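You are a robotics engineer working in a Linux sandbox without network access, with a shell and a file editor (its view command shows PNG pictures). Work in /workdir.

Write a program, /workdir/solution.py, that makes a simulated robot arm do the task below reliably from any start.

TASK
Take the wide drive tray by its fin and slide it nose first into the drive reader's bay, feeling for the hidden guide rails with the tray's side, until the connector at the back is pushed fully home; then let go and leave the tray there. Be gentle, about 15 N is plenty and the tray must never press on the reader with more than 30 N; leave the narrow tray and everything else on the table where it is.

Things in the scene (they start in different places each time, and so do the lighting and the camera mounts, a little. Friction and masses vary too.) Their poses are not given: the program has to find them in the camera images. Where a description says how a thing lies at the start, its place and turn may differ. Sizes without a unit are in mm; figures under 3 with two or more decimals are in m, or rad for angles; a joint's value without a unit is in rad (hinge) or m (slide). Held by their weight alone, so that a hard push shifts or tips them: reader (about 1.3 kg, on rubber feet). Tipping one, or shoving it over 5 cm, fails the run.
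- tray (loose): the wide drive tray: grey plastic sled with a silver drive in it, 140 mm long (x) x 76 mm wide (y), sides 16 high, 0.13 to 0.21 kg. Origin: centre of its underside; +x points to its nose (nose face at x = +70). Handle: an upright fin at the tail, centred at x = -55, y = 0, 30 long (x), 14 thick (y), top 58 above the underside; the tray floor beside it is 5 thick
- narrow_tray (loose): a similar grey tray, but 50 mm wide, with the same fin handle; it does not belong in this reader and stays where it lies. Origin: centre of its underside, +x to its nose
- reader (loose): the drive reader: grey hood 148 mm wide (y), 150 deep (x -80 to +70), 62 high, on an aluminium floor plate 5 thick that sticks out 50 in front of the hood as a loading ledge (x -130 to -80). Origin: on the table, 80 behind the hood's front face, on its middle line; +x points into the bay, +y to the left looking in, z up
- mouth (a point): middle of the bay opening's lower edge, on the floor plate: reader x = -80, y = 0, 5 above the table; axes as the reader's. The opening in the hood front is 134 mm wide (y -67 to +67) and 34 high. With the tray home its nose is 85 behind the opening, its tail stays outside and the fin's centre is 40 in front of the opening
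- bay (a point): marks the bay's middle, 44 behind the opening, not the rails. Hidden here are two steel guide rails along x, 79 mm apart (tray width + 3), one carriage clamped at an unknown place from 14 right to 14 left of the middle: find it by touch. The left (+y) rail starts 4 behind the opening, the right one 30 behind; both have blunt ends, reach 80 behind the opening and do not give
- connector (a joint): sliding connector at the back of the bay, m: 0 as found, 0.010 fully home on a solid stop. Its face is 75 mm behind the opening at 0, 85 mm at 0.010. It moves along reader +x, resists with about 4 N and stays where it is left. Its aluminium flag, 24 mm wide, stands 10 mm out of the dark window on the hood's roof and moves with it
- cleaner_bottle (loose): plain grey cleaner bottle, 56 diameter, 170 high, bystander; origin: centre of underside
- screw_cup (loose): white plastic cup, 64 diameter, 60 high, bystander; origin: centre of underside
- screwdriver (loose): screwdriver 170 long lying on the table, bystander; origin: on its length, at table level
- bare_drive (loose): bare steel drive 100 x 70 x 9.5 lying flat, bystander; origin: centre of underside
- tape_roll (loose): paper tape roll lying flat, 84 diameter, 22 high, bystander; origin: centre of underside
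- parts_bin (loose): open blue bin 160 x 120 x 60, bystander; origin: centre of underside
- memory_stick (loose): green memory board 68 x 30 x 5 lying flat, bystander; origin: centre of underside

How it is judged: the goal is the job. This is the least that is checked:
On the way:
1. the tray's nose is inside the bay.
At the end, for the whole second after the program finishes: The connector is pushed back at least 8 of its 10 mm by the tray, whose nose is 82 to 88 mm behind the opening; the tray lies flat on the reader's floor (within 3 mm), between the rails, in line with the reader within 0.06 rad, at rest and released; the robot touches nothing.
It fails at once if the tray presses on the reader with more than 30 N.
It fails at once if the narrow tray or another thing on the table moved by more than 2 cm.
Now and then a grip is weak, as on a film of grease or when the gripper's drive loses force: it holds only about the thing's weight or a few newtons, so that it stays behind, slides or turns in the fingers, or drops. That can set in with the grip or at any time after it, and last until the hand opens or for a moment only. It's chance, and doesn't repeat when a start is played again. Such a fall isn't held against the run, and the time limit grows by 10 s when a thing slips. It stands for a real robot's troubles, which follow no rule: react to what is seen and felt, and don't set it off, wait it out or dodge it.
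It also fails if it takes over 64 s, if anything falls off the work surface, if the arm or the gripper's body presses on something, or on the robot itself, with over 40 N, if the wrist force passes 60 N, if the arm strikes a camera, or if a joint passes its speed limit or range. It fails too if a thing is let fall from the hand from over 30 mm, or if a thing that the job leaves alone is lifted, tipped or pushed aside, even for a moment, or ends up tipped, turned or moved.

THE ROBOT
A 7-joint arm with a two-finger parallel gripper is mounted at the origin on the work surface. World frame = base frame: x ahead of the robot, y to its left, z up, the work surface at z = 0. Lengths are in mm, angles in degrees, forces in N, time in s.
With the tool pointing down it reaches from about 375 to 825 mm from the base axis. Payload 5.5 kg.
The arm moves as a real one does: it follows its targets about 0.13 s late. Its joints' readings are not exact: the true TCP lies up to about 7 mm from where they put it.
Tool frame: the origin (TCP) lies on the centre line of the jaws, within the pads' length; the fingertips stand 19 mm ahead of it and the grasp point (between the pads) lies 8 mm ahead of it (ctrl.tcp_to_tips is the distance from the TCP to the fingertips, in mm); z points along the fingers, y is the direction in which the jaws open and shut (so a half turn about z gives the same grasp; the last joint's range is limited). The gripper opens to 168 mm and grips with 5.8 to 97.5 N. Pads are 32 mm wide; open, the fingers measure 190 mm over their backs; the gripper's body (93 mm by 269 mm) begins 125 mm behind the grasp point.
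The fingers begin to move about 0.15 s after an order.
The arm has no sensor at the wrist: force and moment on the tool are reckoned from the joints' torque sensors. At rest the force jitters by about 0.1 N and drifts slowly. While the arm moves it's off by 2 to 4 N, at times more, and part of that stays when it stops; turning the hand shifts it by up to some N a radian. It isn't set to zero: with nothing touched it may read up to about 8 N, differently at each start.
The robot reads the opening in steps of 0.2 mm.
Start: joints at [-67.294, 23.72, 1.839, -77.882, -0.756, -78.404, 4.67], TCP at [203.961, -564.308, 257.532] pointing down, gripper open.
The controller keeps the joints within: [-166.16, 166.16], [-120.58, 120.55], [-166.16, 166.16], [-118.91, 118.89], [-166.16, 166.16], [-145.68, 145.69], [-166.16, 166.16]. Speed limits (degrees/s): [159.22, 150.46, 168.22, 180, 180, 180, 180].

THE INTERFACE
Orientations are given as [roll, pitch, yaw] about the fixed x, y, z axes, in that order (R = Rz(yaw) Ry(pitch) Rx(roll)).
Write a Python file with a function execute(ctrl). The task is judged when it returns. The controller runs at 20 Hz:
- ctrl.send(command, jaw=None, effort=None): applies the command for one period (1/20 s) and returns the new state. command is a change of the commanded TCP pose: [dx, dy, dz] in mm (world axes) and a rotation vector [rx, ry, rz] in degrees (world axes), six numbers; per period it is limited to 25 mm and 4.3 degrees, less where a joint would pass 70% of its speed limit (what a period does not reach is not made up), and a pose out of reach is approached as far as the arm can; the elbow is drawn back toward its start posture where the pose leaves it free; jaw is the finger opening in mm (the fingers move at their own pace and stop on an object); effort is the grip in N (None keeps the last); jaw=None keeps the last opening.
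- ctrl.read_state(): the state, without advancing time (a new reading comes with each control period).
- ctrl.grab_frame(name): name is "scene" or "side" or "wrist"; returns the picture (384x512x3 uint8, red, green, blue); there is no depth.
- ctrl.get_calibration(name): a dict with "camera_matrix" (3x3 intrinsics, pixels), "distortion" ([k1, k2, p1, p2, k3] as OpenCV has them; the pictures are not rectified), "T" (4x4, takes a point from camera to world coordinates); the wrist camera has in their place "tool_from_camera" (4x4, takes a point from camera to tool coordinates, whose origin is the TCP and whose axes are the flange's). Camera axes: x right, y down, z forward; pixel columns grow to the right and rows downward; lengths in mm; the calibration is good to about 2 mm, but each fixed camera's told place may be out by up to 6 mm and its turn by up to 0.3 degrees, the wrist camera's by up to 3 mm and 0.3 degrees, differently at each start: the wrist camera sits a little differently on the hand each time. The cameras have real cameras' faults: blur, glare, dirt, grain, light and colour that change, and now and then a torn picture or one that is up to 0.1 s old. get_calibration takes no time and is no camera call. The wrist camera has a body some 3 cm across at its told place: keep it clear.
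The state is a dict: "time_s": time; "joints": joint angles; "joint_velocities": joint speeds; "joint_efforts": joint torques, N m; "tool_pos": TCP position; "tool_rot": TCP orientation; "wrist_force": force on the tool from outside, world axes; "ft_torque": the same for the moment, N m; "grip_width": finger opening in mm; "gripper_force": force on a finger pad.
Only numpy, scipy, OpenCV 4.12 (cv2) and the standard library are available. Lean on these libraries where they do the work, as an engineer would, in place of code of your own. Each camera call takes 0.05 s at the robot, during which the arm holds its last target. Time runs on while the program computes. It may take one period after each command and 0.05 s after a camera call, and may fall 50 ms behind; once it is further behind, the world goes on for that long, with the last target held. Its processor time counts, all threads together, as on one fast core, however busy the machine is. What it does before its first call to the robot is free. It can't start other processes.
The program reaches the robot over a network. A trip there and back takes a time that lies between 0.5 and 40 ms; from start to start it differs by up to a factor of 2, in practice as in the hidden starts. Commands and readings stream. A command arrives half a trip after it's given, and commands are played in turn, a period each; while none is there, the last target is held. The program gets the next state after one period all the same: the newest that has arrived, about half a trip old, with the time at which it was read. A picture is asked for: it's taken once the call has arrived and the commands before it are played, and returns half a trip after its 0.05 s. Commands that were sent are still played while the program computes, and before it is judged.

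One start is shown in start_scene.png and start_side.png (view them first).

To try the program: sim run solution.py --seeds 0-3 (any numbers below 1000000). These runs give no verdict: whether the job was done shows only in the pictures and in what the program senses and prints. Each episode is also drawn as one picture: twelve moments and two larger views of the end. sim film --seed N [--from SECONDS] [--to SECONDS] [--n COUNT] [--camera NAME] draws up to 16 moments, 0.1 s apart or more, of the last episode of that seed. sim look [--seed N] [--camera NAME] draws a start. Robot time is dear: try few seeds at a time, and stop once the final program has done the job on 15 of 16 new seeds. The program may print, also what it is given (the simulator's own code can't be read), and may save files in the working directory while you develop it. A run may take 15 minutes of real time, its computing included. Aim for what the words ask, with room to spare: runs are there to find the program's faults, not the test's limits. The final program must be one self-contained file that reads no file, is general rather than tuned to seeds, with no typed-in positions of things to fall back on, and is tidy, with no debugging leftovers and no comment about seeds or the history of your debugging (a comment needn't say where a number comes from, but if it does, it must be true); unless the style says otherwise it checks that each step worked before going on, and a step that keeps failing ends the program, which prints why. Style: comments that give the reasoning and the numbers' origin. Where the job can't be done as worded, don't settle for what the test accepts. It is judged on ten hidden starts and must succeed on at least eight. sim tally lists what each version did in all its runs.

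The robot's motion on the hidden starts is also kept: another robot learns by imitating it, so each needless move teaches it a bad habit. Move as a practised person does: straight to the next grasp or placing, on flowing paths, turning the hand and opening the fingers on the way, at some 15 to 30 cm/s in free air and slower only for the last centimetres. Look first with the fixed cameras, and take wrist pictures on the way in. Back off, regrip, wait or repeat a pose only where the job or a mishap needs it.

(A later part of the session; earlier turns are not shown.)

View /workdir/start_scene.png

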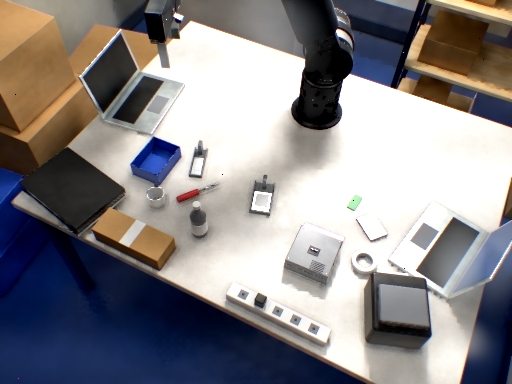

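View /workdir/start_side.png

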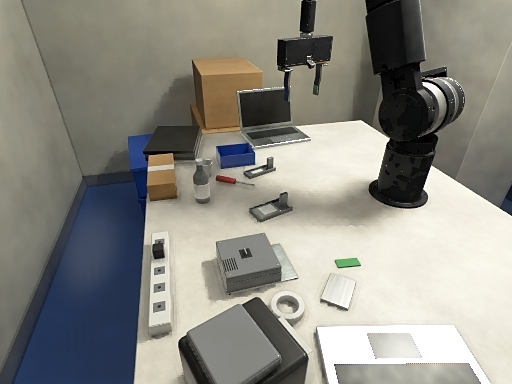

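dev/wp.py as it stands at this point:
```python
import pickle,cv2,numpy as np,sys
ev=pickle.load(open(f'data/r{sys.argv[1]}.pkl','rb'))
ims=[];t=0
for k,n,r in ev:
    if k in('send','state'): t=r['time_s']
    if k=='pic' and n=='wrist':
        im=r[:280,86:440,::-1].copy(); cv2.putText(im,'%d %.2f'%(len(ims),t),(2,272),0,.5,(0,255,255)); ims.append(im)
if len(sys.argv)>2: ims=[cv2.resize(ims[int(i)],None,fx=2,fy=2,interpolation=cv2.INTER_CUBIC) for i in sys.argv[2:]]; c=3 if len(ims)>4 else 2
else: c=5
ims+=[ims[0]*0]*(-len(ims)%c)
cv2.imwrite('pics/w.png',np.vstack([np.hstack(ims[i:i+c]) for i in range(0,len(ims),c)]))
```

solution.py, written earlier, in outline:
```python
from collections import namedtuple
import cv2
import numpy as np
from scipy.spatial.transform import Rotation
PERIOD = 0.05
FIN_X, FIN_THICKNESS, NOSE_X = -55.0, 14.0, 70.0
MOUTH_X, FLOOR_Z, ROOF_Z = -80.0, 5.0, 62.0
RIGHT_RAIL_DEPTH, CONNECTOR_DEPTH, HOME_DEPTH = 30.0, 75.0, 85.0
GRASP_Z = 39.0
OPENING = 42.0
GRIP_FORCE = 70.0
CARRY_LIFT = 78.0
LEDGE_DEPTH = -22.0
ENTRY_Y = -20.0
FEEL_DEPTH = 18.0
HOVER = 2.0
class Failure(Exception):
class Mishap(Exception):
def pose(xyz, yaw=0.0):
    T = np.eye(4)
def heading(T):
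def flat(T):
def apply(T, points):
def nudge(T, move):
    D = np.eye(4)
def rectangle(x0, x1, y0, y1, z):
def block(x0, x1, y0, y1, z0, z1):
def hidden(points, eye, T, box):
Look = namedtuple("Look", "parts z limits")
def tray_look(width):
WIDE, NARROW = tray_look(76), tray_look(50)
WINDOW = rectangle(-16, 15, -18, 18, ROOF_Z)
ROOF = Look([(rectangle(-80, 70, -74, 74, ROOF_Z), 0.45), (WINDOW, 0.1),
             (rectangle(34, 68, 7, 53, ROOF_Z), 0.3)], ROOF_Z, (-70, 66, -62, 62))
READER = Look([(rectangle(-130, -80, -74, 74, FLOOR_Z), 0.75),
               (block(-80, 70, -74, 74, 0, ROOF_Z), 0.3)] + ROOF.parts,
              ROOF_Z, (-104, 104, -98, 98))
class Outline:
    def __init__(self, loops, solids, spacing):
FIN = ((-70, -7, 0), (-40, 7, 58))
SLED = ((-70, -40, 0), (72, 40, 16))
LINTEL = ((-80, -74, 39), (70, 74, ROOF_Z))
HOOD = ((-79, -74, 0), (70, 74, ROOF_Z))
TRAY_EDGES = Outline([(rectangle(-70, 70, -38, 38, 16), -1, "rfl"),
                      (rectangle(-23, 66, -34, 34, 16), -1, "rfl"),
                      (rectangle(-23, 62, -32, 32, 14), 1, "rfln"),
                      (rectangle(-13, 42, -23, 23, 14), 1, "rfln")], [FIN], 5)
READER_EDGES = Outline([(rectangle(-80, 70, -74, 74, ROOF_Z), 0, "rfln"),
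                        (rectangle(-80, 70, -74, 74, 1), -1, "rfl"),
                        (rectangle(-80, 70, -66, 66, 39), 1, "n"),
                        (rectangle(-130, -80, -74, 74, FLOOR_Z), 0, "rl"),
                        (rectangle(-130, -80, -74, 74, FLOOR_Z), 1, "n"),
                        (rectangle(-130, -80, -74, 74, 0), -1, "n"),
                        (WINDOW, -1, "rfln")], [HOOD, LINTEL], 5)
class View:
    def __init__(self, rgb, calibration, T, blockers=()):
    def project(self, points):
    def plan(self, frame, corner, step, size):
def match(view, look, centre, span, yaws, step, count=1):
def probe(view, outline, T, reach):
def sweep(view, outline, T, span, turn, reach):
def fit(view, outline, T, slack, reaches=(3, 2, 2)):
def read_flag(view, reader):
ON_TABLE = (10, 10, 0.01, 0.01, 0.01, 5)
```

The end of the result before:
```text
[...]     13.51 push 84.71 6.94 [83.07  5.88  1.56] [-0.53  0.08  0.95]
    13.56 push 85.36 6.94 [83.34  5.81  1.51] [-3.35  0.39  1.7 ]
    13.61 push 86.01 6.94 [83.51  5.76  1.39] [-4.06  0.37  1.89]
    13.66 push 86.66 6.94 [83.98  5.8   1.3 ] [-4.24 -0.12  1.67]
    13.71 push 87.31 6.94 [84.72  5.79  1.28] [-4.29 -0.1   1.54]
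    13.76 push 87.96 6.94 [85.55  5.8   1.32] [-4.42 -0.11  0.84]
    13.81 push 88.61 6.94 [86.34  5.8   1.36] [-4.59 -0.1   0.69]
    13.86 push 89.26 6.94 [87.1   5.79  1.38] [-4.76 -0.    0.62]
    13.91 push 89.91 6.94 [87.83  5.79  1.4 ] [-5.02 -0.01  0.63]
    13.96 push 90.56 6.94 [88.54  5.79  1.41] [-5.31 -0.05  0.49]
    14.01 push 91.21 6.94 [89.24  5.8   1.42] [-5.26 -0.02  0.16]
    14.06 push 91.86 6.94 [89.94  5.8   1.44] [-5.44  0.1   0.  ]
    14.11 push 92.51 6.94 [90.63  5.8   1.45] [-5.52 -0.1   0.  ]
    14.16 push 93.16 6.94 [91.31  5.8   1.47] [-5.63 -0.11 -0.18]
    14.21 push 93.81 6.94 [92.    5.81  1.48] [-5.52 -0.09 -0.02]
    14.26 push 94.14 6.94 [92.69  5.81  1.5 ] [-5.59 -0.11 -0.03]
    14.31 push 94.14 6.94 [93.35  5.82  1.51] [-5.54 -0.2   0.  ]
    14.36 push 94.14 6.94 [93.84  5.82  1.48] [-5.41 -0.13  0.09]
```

```bash
cd /workdir; grep -E ' (push|met) ' data/log2.txt | tail -22;  grep -E ' (down) ' data/log2.txt; grep -E ' (push|met) ' data/log4.txt | tail -22; for s in 2 4 0; do python dev/wp.py $s; cp pics/w.png pics/w$s.png; done; python -c "
import cv2,numpy as np
cv2.imwrite('pics/w.png',np.vstack([cv2.imread('pics/w%d.png'%s) for s in (0,2,4)]))"
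```

View /workdir/pics/film_11_2.png

View /workdir/pics/w.png

```text
    13.13 push 53.21 7.27 [47.15  6.96  2.34] [0.03 0.11 0.42]
    13.18 push 55.46 7.27 [49.47  6.67  2.25] [ 0.21 -0.03  0.51]
    13.23 push 57.71 7.27 [51.75  6.44  2.16] [ 0.41 -0.1   0.43]
    13.28 push 59.96 7.27 [54.01  6.31  2.08] [ 0.33 -0.39  0.66]
    13.33 push 62.21 7.27 [56.27  6.24  2.02] [ 0.14 -0.14  0.63]
    13.38 push 64.14 7.27 [58.53  6.23  1.96] [0.24 0.09 0.68]
    13.43 push 65.79 7.27 [60.76  6.24  1.91] [0.41 0.34 0.65]
    13.48 push 67.2 7.27 [62.87  6.24  1.84] [ 0.53 -0.02  0.72]
    13.53 push 68.4 7.27 [64.73  6.24  1.76] [ 0.68 -0.11  0.8 ]
    13.58 push 69.43 7.27 [66.28  6.26  1.69] [0.15 0.36 2.37]
    13.63 push 70.31 7.27 [67.57  6.32  1.67] [-0.46  0.29  4.01]
    13.68 push 71.06 7.27 [68.71  6.39  1.69] [-0.71  0.2   3.94]
    13.73 push 71.71 7.27 [69.7   6.34  1.71] [-0.47  0.36  3.56]
    13.78 push 72.36 7.27 [70.5   6.33  1.68] [-1.06  0.7   5.27]
    13.83 push 73.01 7.27 [71.11  6.3   1.61] [-1.86  1.49  9.44]
    13.88 push 73.66 7.29 [71.65  6.29  1.55] [-2.89  2.16 14.79]
    13.88 met 71.65
    13.93 push 74.31 7.34 [72.21  6.29  1.5 ] [-3.82  2.79 19.87]
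    13.98 push 74.96 7.41 [72.81  6.27  1.46] [-4.59  3.09 25.05]
    14.03 push 75.61 7.49 [73.41  6.26  1.44] [-5.41  3.42 30.17]
    14.08 push 76.26 7.59 [73.85  6.23  1.4 ] [-9.11  4.13 38.46]
    14.13 push 76.91 7.71 [73.89  6.2   1.35] [-11.58   4.67  49.67]
     7.17 down [-22.68 -19.05   7.76] [-0.02 -0.15  0.07]
     7.22 down [-22.42 -19.84   6.59] [ 0.35 -0.31  0.37]
     7.27 down [-22.25 -20.19   5.69] [ 0.47 -0.17  0.46]
     7.32 down [-22.09 -20.36   5.01] [ 0.46 -0.07  0.5 ]
     7.37 down [-21.93 -20.48   4.46] [ 0.51 -0.24  0.49]
     7.42 down [-21.78 -20.61   3.97] [ 0.4  -0.25  0.48]
     7.47 down [-21.65 -20.8    3.5 ] [ 0.43 -0.18  0.5 ]
     7.52 down [-21.55 -21.04   3.01] [ 0.44 -0.07  0.41]
     7.57 down [-21.47 -21.33   2.49] [ 0.67 -0.08  0.54]
     7.62 down [-21.42 -21.59   1.95] [ 0.46 -0.04  0.6 ]
     7.67 down [-21.44 -21.66   1.4 ] [0.49 0.01 0.23]
     7.72 down [-21.51 -21.54   0.86] [0.34 0.19 0.06]
     7.77 down [-21.6  -21.3    0.32] [0.37 0.26 0.24]
     7.82 down [-21.68 -21.04  -0.21] [0.42 0.36 0.03]
     7.87 down [-21.76 -20.79  -0.72] [0.23 0.44 0.15]
     7.92 down [-21.81 -20.59  -1.23] [0.16 0.55 0.11]
     7.97 down [-21.85 -20.46  -1.74] [0.14 0.57 0.25]
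     8.02 down [-21.86 -20.38  -2.23] [0.83 0.79 3.12]
    12.10 push 67.2 -4.94 [62.24 -7.13  1.79] [-4.5  -0.68  1.58]
    12.15 push 68.4 -4.94 [64.24 -7.14  1.72] [-4.48 -0.41  1.68]
    12.20 push 69.43 -4.94 [65.96 -7.12  1.64] [-4.3  -0.48  1.4 ]
    12.25 push 70.31 -4.94 [67.33 -7.01  1.56] [-4.55 -0.69  1.27]
    12.30 push 71.06 -4.94 [68.44 -6.85  1.51] [-4.47 -0.85  1.21]
    12.35 push 71.71 -4.94 [69.38 -6.68  1.5 ] [-4.76 -1.15  1.56]
    12.35 met 69.38
    12.40 push 72.36 -4.95 [70.22 -6.55  1.52] [-4.84 -1.1   1.57]
    12.45 push 73.01 -4.95 [70.98 -6.42  1.56] [-4.75 -0.99  0.8 ]
    12.50 push 73.66 -4.95 [71.68 -6.31  1.61] [-4.86 -0.9   0.54]
    12.55 push 74.31 -4.95 [72.36 -6.2   1.65] [-4.91 -0.82  0.12]
    12.60 push 74.96 -4.95 [73.04 -6.1   1.67] [-5.03 -0.68 -0.08]
    12.65 push 75.61 -4.95 [73.71 -6.02  1.69] [-5.08 -0.66  0.25]
    12.70 push 76.26 -4.95 [74.39 -5.95  1.68] [-5.17 -0.61  0.46]
    12.75 push 76.91 -4.95 [75.07 -5.91  1.68] [-5.08 -0.49  0.33]
    12.80 push 77.56 -4.95 [75.74 -5.88  1.67] [-5.15 -0.47  0.54]
    12.85 push 78.21 -4.95 [76.42 -5.87  1.66] [-5.08 -0.34  0.53]
    12.90 push 78.86 -4.95 [77.08 -5.87  1.66] [-5.09 -0.32  0.48]
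    12.95 push 79.51 -4.95 [77.74 -5.87  1.65] [-5.2  -0.32  0.7 ]
    13.00 push 80.16 -4.95 [78.4  -5.89  1.65] [-5.07 -0.21  0.78]
    13.05 push 80.18 -4.95 [79.05 -5.9   1.65] [-5.2  -0.16  0.83]
    13.10 push 80.18 -4.95 [79.69 -5.91  1.64] [-5.1  -0.19  0.79]
```

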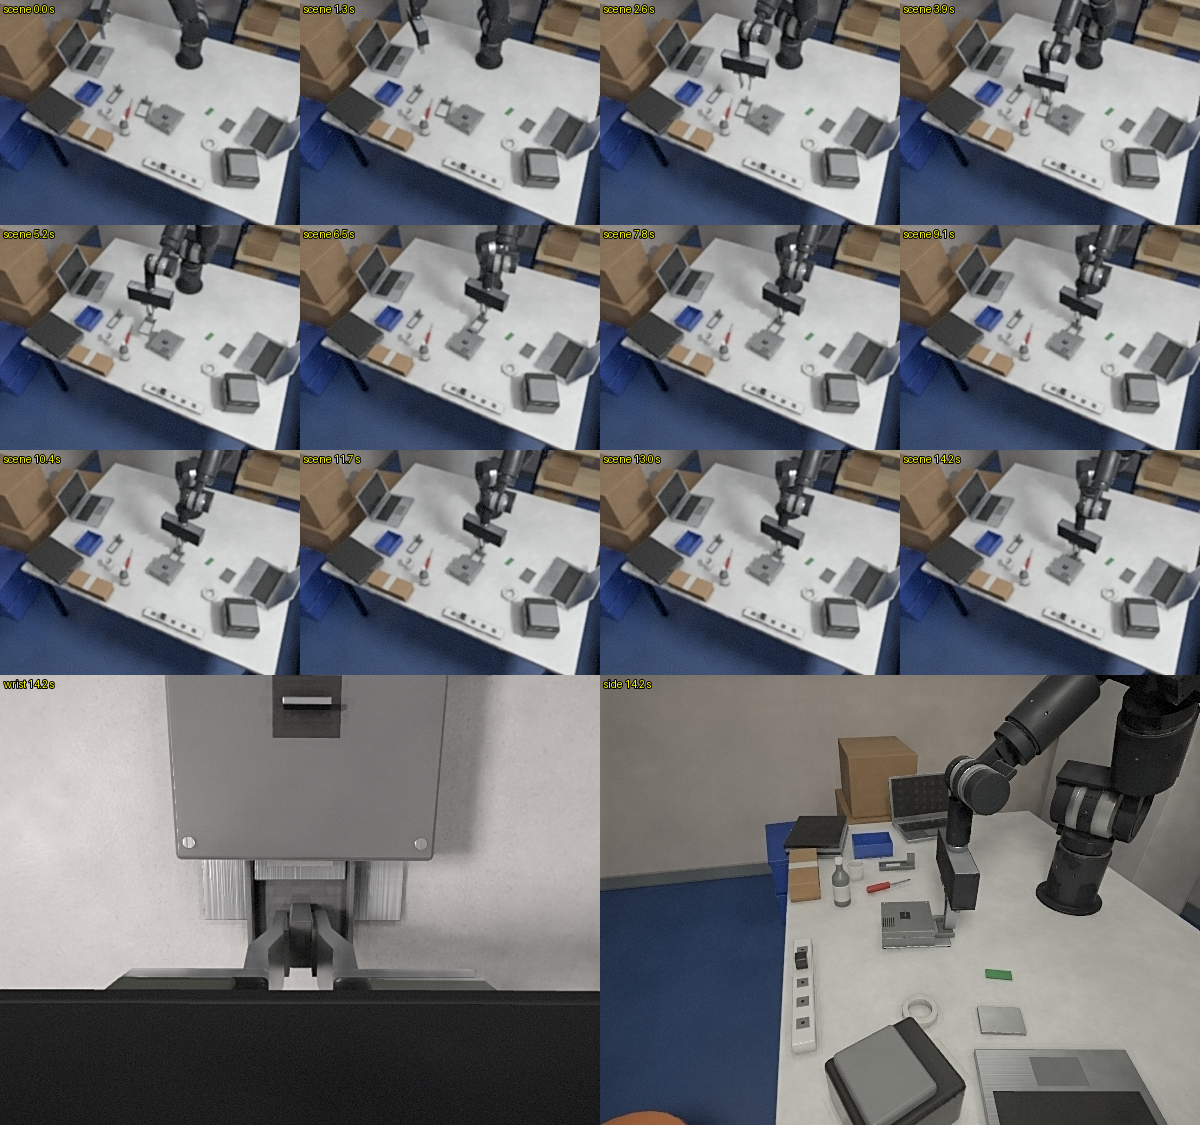

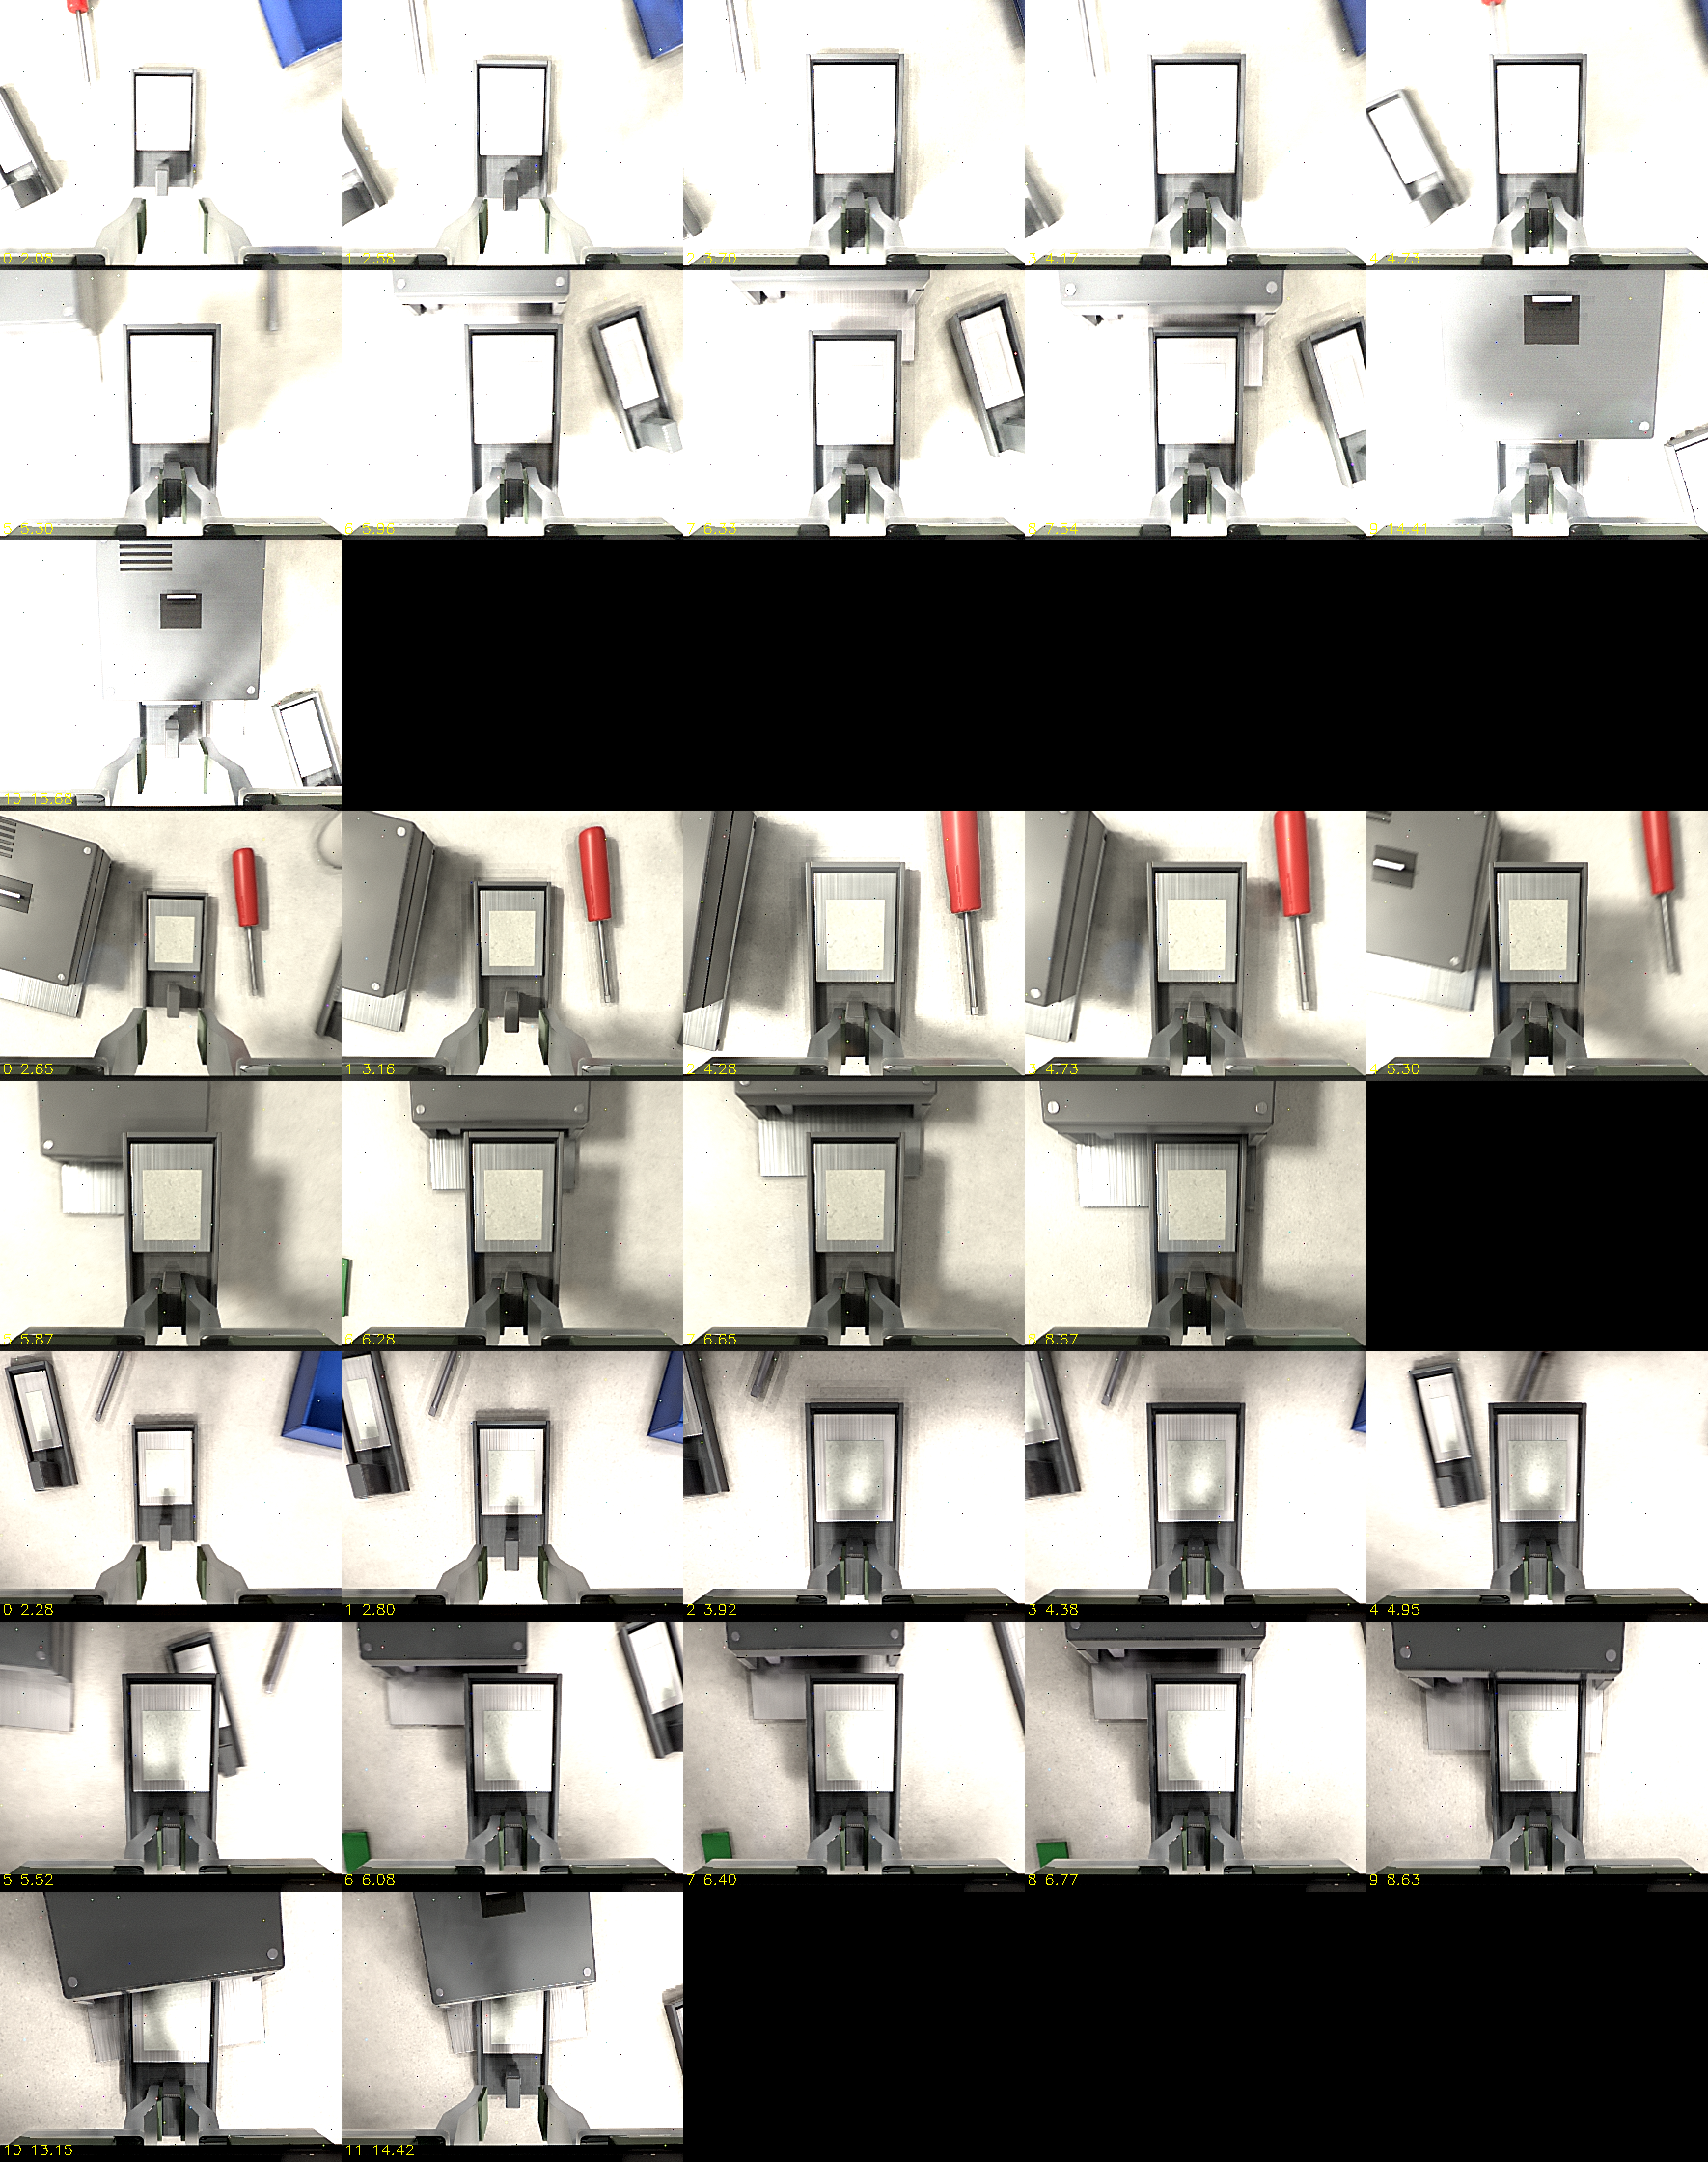

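```bash
cd /workdir; cat > dev/raw.py <<'E'
import pickle,sys,numpy as np
sys.path.insert(0,'.')
from solution import hand_pose,flat
np.set_printoptions(precision=2,suppress=True,linewidth=220)
ev=pickle.load(open(f'data/r{sys.argv[1]}.pkl','rb')); a,b=map(float,sys.argv[2:4]); z=None;p=None
for k,n,r in ev:
    if k=='send' and a<=r['time_s']<=b:
        H=hand_pose(r); w=np.r_[r['wrist_force']@H[:3,:3],r['ft_torque']@H[:3,:3]]
        if z is None: z=w; p=r
        print('%.2f'%r['time_s'],r['tool_pos'],r['tool_rot'],w-z,r['grip_width'].__round__(1),r['gripper_force'].__round__(1), r['joints'].round(1) if len(sys.argv)>4 else '')
E
python dev/raw.py 2 13.3 14.3 j; echo; python dev/raw.py 0 5.7 7.2; echo; python dev/raw.py 4 9.9 11.5
```

```text
13.33 [452.23  91.34  45.76] [-179.97    0.01   -9.08] [0. 0. 0. 0. 0. 0.] 13.8 70.0 [  36.6   30.8  -26.  -107.3   18.3  -45.9   10. ]
13.38 [454.46  90.95  45.71] [-179.98    0.     -9.07] [-0.15 -0.3   0.04  0.02 -0.01 -0.01] 13.8 70.0 [  36.3   30.9  -25.8 -107.1   18.1  -46.    10. ]
13.43 [456.66  90.59  45.65] [-179.98   -0.     -9.06] [-0.22 -0.61  0.02  0.05 -0.03 -0.01] 13.8 70.0 [  36.    31.1  -25.6 -106.8   18.   -46.1   10. ]
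13.48 [458.74  90.23  45.58] [-179.98   -0.01   -9.05] [-0.36 -0.15  0.09  0.01 -0.05 -0.03] 13.8 70.0 [  35.7   31.2  -25.4 -106.6   17.9  -46.2   10. ]
13.53 [460.57  89.9   45.5 ] [-179.99   -0.01   -9.03] [-0.49  0.05  0.17  0.01 -0.07 -0.05] 13.8 70.0 [  35.4   31.2  -25.2 -106.4   17.8  -46.3   10. ]
13.58 [462.09  89.61  45.44] [-180.     -0.     -8.99] [-0.74 -0.04  1.74  0.1   0.06 -0.03] 13.8 70.0 [  35.1   31.3  -25.  -106.2   17.7  -46.3   10. ]
13.63 [463.36  89.37  45.42] [-180.      0.01   -8.95] [-0.59  0.53  3.38  0.13  0.17  0.03] 13.8 70.0 [  34.9   31.3  -24.8 -106.    17.6  -46.4   10. ]
13.68 [464.48  89.18  45.44] [-180.      0.01   -8.92] [-0.37  0.77  3.3   0.14  0.21  0.05] 13.8 70.0 [  34.7   31.4  -24.6 -105.9   17.4  -46.4   10. ]
13.73 [465.47  89.05  45.46] [-180.     -0.     -8.95] [-0.47  0.62  2.92  0.16  0.16  0.02] 13.8 70.0 [  34.5   31.4  -24.5 -105.8   17.3  -46.5   10.1]
13.78 [466.26  88.93  45.43] [-180.      0.     -8.96] [-0.54  0.67  4.64  0.23  0.29  0.07] 13.8 70.0 [  34.3   31.4  -24.3 -105.8   17.2  -46.5   10.2]
13.83 [466.86  88.81  45.36] [179.99   0.02  -8.96] [-1.48  0.67  8.81  0.39  0.54  0.11] 13.8 70.0 [  34.2   31.4  -24.1 -105.7   17.   -46.5   10.3]
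13.88 [467.39  88.7   45.29] [179.98   0.05  -8.95] [-2.56  0.88 14.15  0.55  0.84  0.12] 13.8 70.1 [  34.    31.4  -23.9 -105.7   16.9  -46.5   10.3]
13.93 [467.94  88.6   45.24] [179.97   0.07  -8.95] [-3.5   0.96 19.23  0.68  1.11  0.16] 13.8 70.1 [  33.8   31.4  -23.8 -105.6   16.8  -46.6   10.4]
13.98 [468.52  88.48  45.21] [179.95   0.09  -8.94] [-4.75  1.34 24.42  0.78  1.37  0.14] 13.8 70.1 [  33.7   31.4  -23.6 -105.5   16.7  -46.6   10.5]
14.03 [469.12  88.36  45.18] [179.94   0.11  -8.94] [-5.94  1.19 29.53  0.83  1.64  0.12] 13.8 70.1 [  33.5   31.4  -23.4 -105.5   16.5  -46.6   10.6]
14.08 [469.54  88.27  45.15] [179.92   0.15  -8.94] [-10.43   2.01  37.83   1.05   2.78   0.11] 13.8 70.2 [  33.3   31.4  -23.3 -105.4   16.4  -46.7   10.7]
14.13 [469.59  88.25  45.09] [179.9    0.23  -8.94] [-13.45   2.67  49.03   1.21   3.55   0.11] 13.8 70.2 [  33.2   31.4  -23.1 -105.4   16.3  -46.8   10.8]
14.18 [469.63  88.23  45.04] [179.88   0.32  -8.94] [-17.31   3.09  59.24   1.37   4.55   0.12] 13.8 70.2 [  33.    31.4  -22.9 -105.3   16.1  -46.9   10.9]

5.71 [448.72  35.2  122.62] [-179.91    0.12  -11.6 ] [0. 0. 0. 0. 0. 0.] 13.8 70.0 
5.76 [448.67  44.4  122.47] [-179.92    0.12  -11.5 ] [-0.55  1.11  0.82  0.21  0.1   0.03] 13.8 70.0 
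5.81 [449.    52.34 121.73] [-179.92    0.1   -11.43] [-1.48  1.46  0.78  0.23  0.25  0.07] 13.8 70.0 
5.86 [449.8   59.11 120.08] [-179.9     0.03  -11.39] [-0.79  1.24  1.52  0.23  0.14  0.04] 13.8 70.0 
5.91 [451.01  64.92 117.39] [-179.89   -0.06  -11.34] [-0.88  0.2   1.82  0.1   0.13  0.04] 13.8 70.0 
5.96 [452.6   70.19 113.83] [-179.86   -0.14  -11.25] [-0.69 -0.37  1.55 -0.01  0.1   0.02] 13.8 70.0 
6.08 [454.69  79.16 103.59] [-179.82   -0.1   -11.01] [-0.56  3.02  0.08  0.52  0.12  0.09] 13.8 70.0 
6.12 [453.94  79.97  99.87] [-179.9     0.04  -11.03] [-1.22  1.97  0.38  0.37  0.21  0.06] 13.8 70.0 
6.17 [453.94  80.08  96.35] [-179.92    0.02  -11.13] [-0.72  1.89  1.42  0.42  0.13  0.07] 13.8 70.0 
6.22 [454.26  79.98  92.49] [-179.92   -0.04  -11.22] [-0.08  0.95  2.05  0.26 -0.06  0.05] 13.9 20.9 
6.28 [454.25  79.7   88.12] [-179.95   -0.07  -11.27] [-0.68  1.53  0.98  0.35  0.12  0.06] 13.8 70.0 
6.33 [454.13  79.38  83.41] [179.99  -0.07 -11.29] [-0.65  1.94  1.2   0.45  0.12  0.08] 13.8 70.0 
6.44 [453.07  78.6   73.3 ] [179.82   0.05 -11.31] [-0.26  1.12  0.39  0.34  0.04  0.04] 13.8 70.0 
6.49 [452.63  78.82  70.69] [179.81   0.12 -11.32] [-1.    0.99  1.42  0.33  0.15  0.04] 13.8 70.0 
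6.54 [453.12  79.45  68.66] [179.88   0.06 -11.28] [-0.82  1.11  1.76  0.33  0.13  0.06] 13.8 70.0 
6.59 [453.76  79.95  66.67] [179.95  -0.02 -11.27] [-0.84  1.42  2.    0.37  0.15  0.08] 13.8 70.0 
6.64 [454.02  80.12  64.52] [179.99  -0.07 -11.27] [-0.98  1.44  2.05  0.39  0.19  0.08] 13.8 70.0 
6.69 [453.93  80.07  62.27] [179.99  -0.07 -11.27] [-0.87  1.84  1.58  0.44  0.15  0.08] 13.8 70.0 
6.74 [453.7   79.97  60.11] [179.98  -0.04 -11.28] [-1.14  1.84  1.55  0.45  0.2   0.08] 13.8 70.0 
6.79 [453.68  79.96  58.27] [179.98  -0.04 -11.28] [-4.2   1.34 13.54  0.53 -0.38  0.1 ] 13.8 70.0 
6.84 [453.94  80.02  56.82] [179.98  -0.06 -11.27] [-3.76  1.43 12.22  0.45 -0.44  0.08] 13.8 70.0 
6.89 [454.04  80.09  55.61] [179.99  -0.07 -11.27] [-3.78  1.69 12.76  0.53 -0.41  0.09] 13.8 70.0 
6.94 [454.    80.12  54.6 ] [179.99  -0.07 -11.26] [-3.38  1.93 12.52  0.58 -0.48  0.1 ] 13.8 70.0 
6.99 [453.58  79.98  54.11] [179.97  -0.04 -11.24] [-0.19  2.42 10.24  0.78 -1.45  0.19] 13.8 70.0 
7.04 [453.43  79.89  54.27] [179.97  -0.05 -11.23] [-1.34  2.14  9.38  0.71 -0.94  0.18] 13.8 70.0 
7.09 [453.61  79.85  54.81] [179.99  -0.05 -11.22] [-3.72  2.46  5.75  0.68  0.06  0.19] 13.8 70.0 
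7.14 [454.54  79.6   55.84] [179.99  -0.04 -11.22] [-3.39  2.01  0.37  0.42  0.57  0.14] 13.8 70.0 
7.19 [456.75  79.46  56.94] [-180.     -0.06  -11.18] [-3.09  1.63  0.3   0.35  0.52  0.14] 13.8 70.0 

9.90 [469.18 148.89  48.42] [180.    -0.01  -8.39] [0. 0. 0. 0. 0. 0.] 13.8 70.0 
9.95 [469.25 149.38  48.42] [180.    -0.01  -8.4 ] [ 0.11  0.1  -0.13  0.03 -0.01 -0.01] 13.8 70.0 
10.00 [469.33 149.88  48.42] [180.    -0.01  -8.4 ] [ 0.11  0.12 -0.2   0.03 -0.04 -0.  ] 13.8 70.0 
10.05 [469.4  150.37  48.42] [180.    -0.01  -8.4 ] [-0.2   0.39 -0.29  0.07 -0.01 -0.02] 13.8 70.0 
10.10 [469.47 150.86  48.42] [180.    -0.01  -8.4 ] [ 0.07  0.54 -0.22  0.08 -0.02 -0.03] 13.8 70.0 
10.15 [469.55 151.36  48.42] [180.    -0.01  -8.4 ] [-0.19  0.22 -0.05  0.04  0.02 -0.02] 13.8 70.0 
10.20 [469.62 151.86  48.42] [180.    -0.01  -8.4 ] [-0.16  0.7  -0.06  0.1   0.03 -0.04] 13.8 70.0 
10.25 [469.69 152.35  48.42] [180.    -0.01  -8.4 ] [-0.25  0.47 -0.06  0.06  0.04 -0.03] 13.8 70.0 
10.30 [469.76 152.85  48.42] [180.    -0.01  -8.4 ] [-0.42  0.41  0.08  0.05  0.07 -0.04] 13.8 70.0 
10.35 [469.83 153.34  48.42] [180.    -0.01  -8.4 ] [-0.39  0.41  0.    0.05  0.08 -0.04] 13.8 70.0 
10.40 [469.91 153.84  48.42] [180.    -0.01  -8.4 ] [-0.59  0.28  0.19  0.    0.09 -0.03] 13.8 70.0 
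10.45 [469.98 154.33  48.42] [180.    -0.01  -8.4 ] [-0.8   0.21  0.24  0.03  0.13 -0.04] 13.8 70.0 
10.50 [470.03 154.69  48.4 ] [-180.     -0.01   -8.4 ] [-0.51  0.97  0.63  0.1   0.1  -0.03] 13.8 70.0 
10.55 [470.01 154.46  48.4 ] [-179.99   -0.     -8.45] [-0.5   0.69  0.65  0.08  0.1  -0.06] 13.8 70.0 
10.60 [470.05 154.05  48.45] [-180.     -0.01   -8.45] [-0.75  1.09  0.5   0.14  0.15 -0.08] 13.8 70.0 
10.65 [470.1  153.67  48.48] [180.    -0.01  -8.41] [-1.13  0.87  0.17  0.13  0.18 -0.08] 13.8 70.0 
10.70 [470.37 153.54  48.5 ] [179.99  -0.01  -8.38] [-1.25  1.03  0.09  0.15  0.19 -0.1 ] 13.8 70.0 
10.75 [470.91 153.69  48.54] [179.99  -0.    -8.32] [-1.72  1.15  0.02  0.16  0.25 -0.12] 13.8 70.0 
10.80 [471.85 154.02  48.57] [-180.     -0.01   -8.26] [-1.64  1.29  0.18  0.19  0.26 -0.11] 13.8 70.0 
10.85 [473.   154.13  48.55] [-179.99   -0.02   -8.23] [-1.98  1.7   0.19  0.21  0.3  -0.14] 13.8 70.0 
10.90 [474.19 153.92  48.48] [-179.99   -0.02   -8.23] [-2.28  2.32  0.53  0.32  0.36 -0.18] 13.8 70.0 
10.95 [475.35 153.51  48.4 ] [-179.99   -0.01   -8.26] [-2.02  2.55  0.28  0.37  0.33 -0.18] 13.8 70.0 
11.00 [476.48 153.03  48.32] [-180.     -0.     -8.29] [-2.04  2.5   0.2   0.37  0.33 -0.2 ] 13.8 70.0 
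11.05 [477.61 152.55  48.28] [180.     0.01  -8.32] [-1.93  2.48  0.35  0.34  0.32 -0.18] 13.8 70.0 
11.10 [478.75 152.14  48.27] [180.     0.01  -8.35] [-2.11  2.67  0.18  0.39  0.32 -0.22] 13.8 70.0 
11.15 [479.77 151.81  48.28] [180.     0.02  -8.37] [-6.86  4.01  1.51  0.71  1.75 -0.27] 13.8 70.0 
11.20 [480.12 151.49  48.18] [179.98   0.11  -8.41] [-7.59  3.92  1.05  0.66  1.79 -0.29] 13.8 70.0 
11.25 [480.96 151.17  48.09] [179.97   0.13  -8.42] [-7.79  3.49  1.46  0.54  1.79 -0.35] 13.8 70.0 
11.30 [482.07 150.93  48.08] [179.97   0.12  -8.44] [-7.79  3.    1.39  0.43  1.76 -0.41] 13.8 70.0 
11.35 [483.21 150.68  48.1 ] [179.96   0.12  -8.45] [-7.74  2.74  1.43  0.36  1.79 -0.42] 13.8 70.0 
11.40 [484.42 150.41  48.13] [179.96   0.12  -8.45] [-7.86  3.11  1.27  0.42  1.82 -0.43] 13.8 70.0 
11.45 [485.75 150.09  48.16] [179.96   0.12  -8.45] [-7.7   3.34  1.14  0.47  1.81 -0.43] 13.8 70.0 
11.50 [487.23 149.7   48.19] [179.96   0.11  -8.46] [-7.48  3.35  0.78  0.5   1.8  -0.39] 13.8 70.0
```

```bash
cd /workdir; cat > dev/replay.py <<'E'
import pickle,sys,numpy as np,cv2
sys.path.insert(0,'/workdir')
import solution as S
from solution import *
np.set_printoptions(precision=2,suppress=True,linewidth=220)
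class Fake:
    def __init__(s,cal): s.cal=cal
    def get_calibration(s,n): return s.cal[n]
    def read_state(s): return s.after
    def grab_frame(s,n): return s.rgb
def load(seed):
    ev=pickle.load(open(f'/workdir/data/r{seed}.pkl','rb'))
    cal={n:r for k,n,r in ev if k=='cal'}
    f=Fake(cal); f.after=[r for k,n,r in ev if k=='state'][0]; rb=S.Robot(f)
    fixed={};wr=[];last=None
    for i,(k,n,r) in enumerate(ev):
        if k in('send','state'): last=r
        if k=='pic':
            f.rgb=r
            if n!='wrist': fixed.setdefault(n,[]).append(rb.fixed_view(n))
            else:
                rb.states=[last]; f.after=ev[i+1][2] if i+1<len(ev) and ev[i+1][0]=='state' else last
                v,h=rb.wrist_view(); v.state=f.after; wr.append((v,h))
    return fixed,wr,ev
def draw(v,O,T,sc=2,box=(86,0,440,270)):
    p=apply(T,O.points); ok=np.ones(len(p),bool)
    for B,b in [(T,x) for x in O.solids]+v.blockers: ok&=~hidden(p,v.eye,B,b)
    uv=v.project(p[ok]); 
    if box is None: lo=uv.min(0)-10; hi=uv.max(0)+10; box=(*lo.clip(0).astype(int),*hi.astype(int))
    im=cv2.cvtColor(cv2.resize(v.gray[box[1]:box[3],box[0]:box[2]].astype('u1'),None,fx=sc,fy=sc,interpolation=cv2.INTER_CUBIC),cv2.COLOR_GRAY2BGR)
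    for q in (uv-box[:2]+.5)*sc-.5: cv2.circle(im,tuple(np.rint(q).astype(int)),1,(0,0,255),-1)
    return im
def sheet(ims,name,cols=4):
    h=max(i.shape[0] for i in ims); w=max(i.shape[1] for i in ims)
    ims=[cv2.copyMakeBorder(i,0,h-i.shape[0]+2,0,w-i.shape[1]+2,0) for i in ims]; ims+=[ims[0]*0]*(-len(ims)%cols)
    cv2.imwrite(name,np.vstack([np.hstack(ims[i:i+cols]) for i in range(0,len(ims),cols)]))
E
cat > dev/t3.py <<'E'
from replay import *
ims=[];pl=[]
for seed,idx,T0 in ((0,(6,7,8,9,10),pose([684,52.5,4],-11)),(3,(12,15,17,18,19),pose([718,89,3],2.2)),(2,(6,7,8),pose([599,64,2],-9.2)),(4,(7,9),pose([655,128,1],-9.3))):
    fx,wr,ev=load(seed)
    for i in idx:
        v,h=wr[i]
        if v.state['grip_width']<20: v.blockers.append((h@pose([56,0,-39]),SLED))
        T,q=fit(v,READER_EDGES,sweep(v,READER_EDGES,T0,7.5,1,20),ON_TABLE)
        print(seed,i,flat(T),round(q,2),read_flag(v,T) if i in (9,10,18,19) else '')
        ims.append(draw(v,READER_EDGES,T,1.5,(86,0,440,220)))
        if (seed,i) in ((0,9),(0,10),(3,18),(3,19)): pl.append(cv2.cvtColor(v.plan(T@pose([0,0,72]),(-25,-25),.125,(400,400)).astype('u1'),cv2.COLOR_GRAY2BGR))
sheet(ims+pl,'pics/a.png',4)
E
python dev/t3.py
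```

View /workdir/pics/a.png

```text
0 6 [688.37  51.09   4.   -10.88] 0.25 
0 7 [689.12  52.34   4.   -10.61] 0.36 
0 8 [687.08  52.72   4.   -10.72] 0.34 
0 9 [689.35  51.17   4.   -11.39] 0.49 9.75
0 10 [688.77  51.62   4.   -11.02] 0.6 9.75
3 12 [715.62  89.67   3.     2.6 ] 0.56 
3 15 [715.94  89.53   3.     2.13] 0.46 
3 17 [715.27  91.31   3.     3.08] 0.5 
3 18 [724.12  90.03   3.     2.38] 0.8 9.75
3 19 [723.74  90.09   3.     2.48] 0.82 9.75
2 6 [593.34  62.69   2.   -10.75] 0.45 
2 7 [600.21  60.86   2.    -9.12] 0.43 
2 8 [599.49  64.97   2.    -9.14] 0.48 
4 7 [655.62 127.1    1.    -9.37] 0.58 
4 9 [655.16 128.99   1.    -9.37] 0.55 None
```

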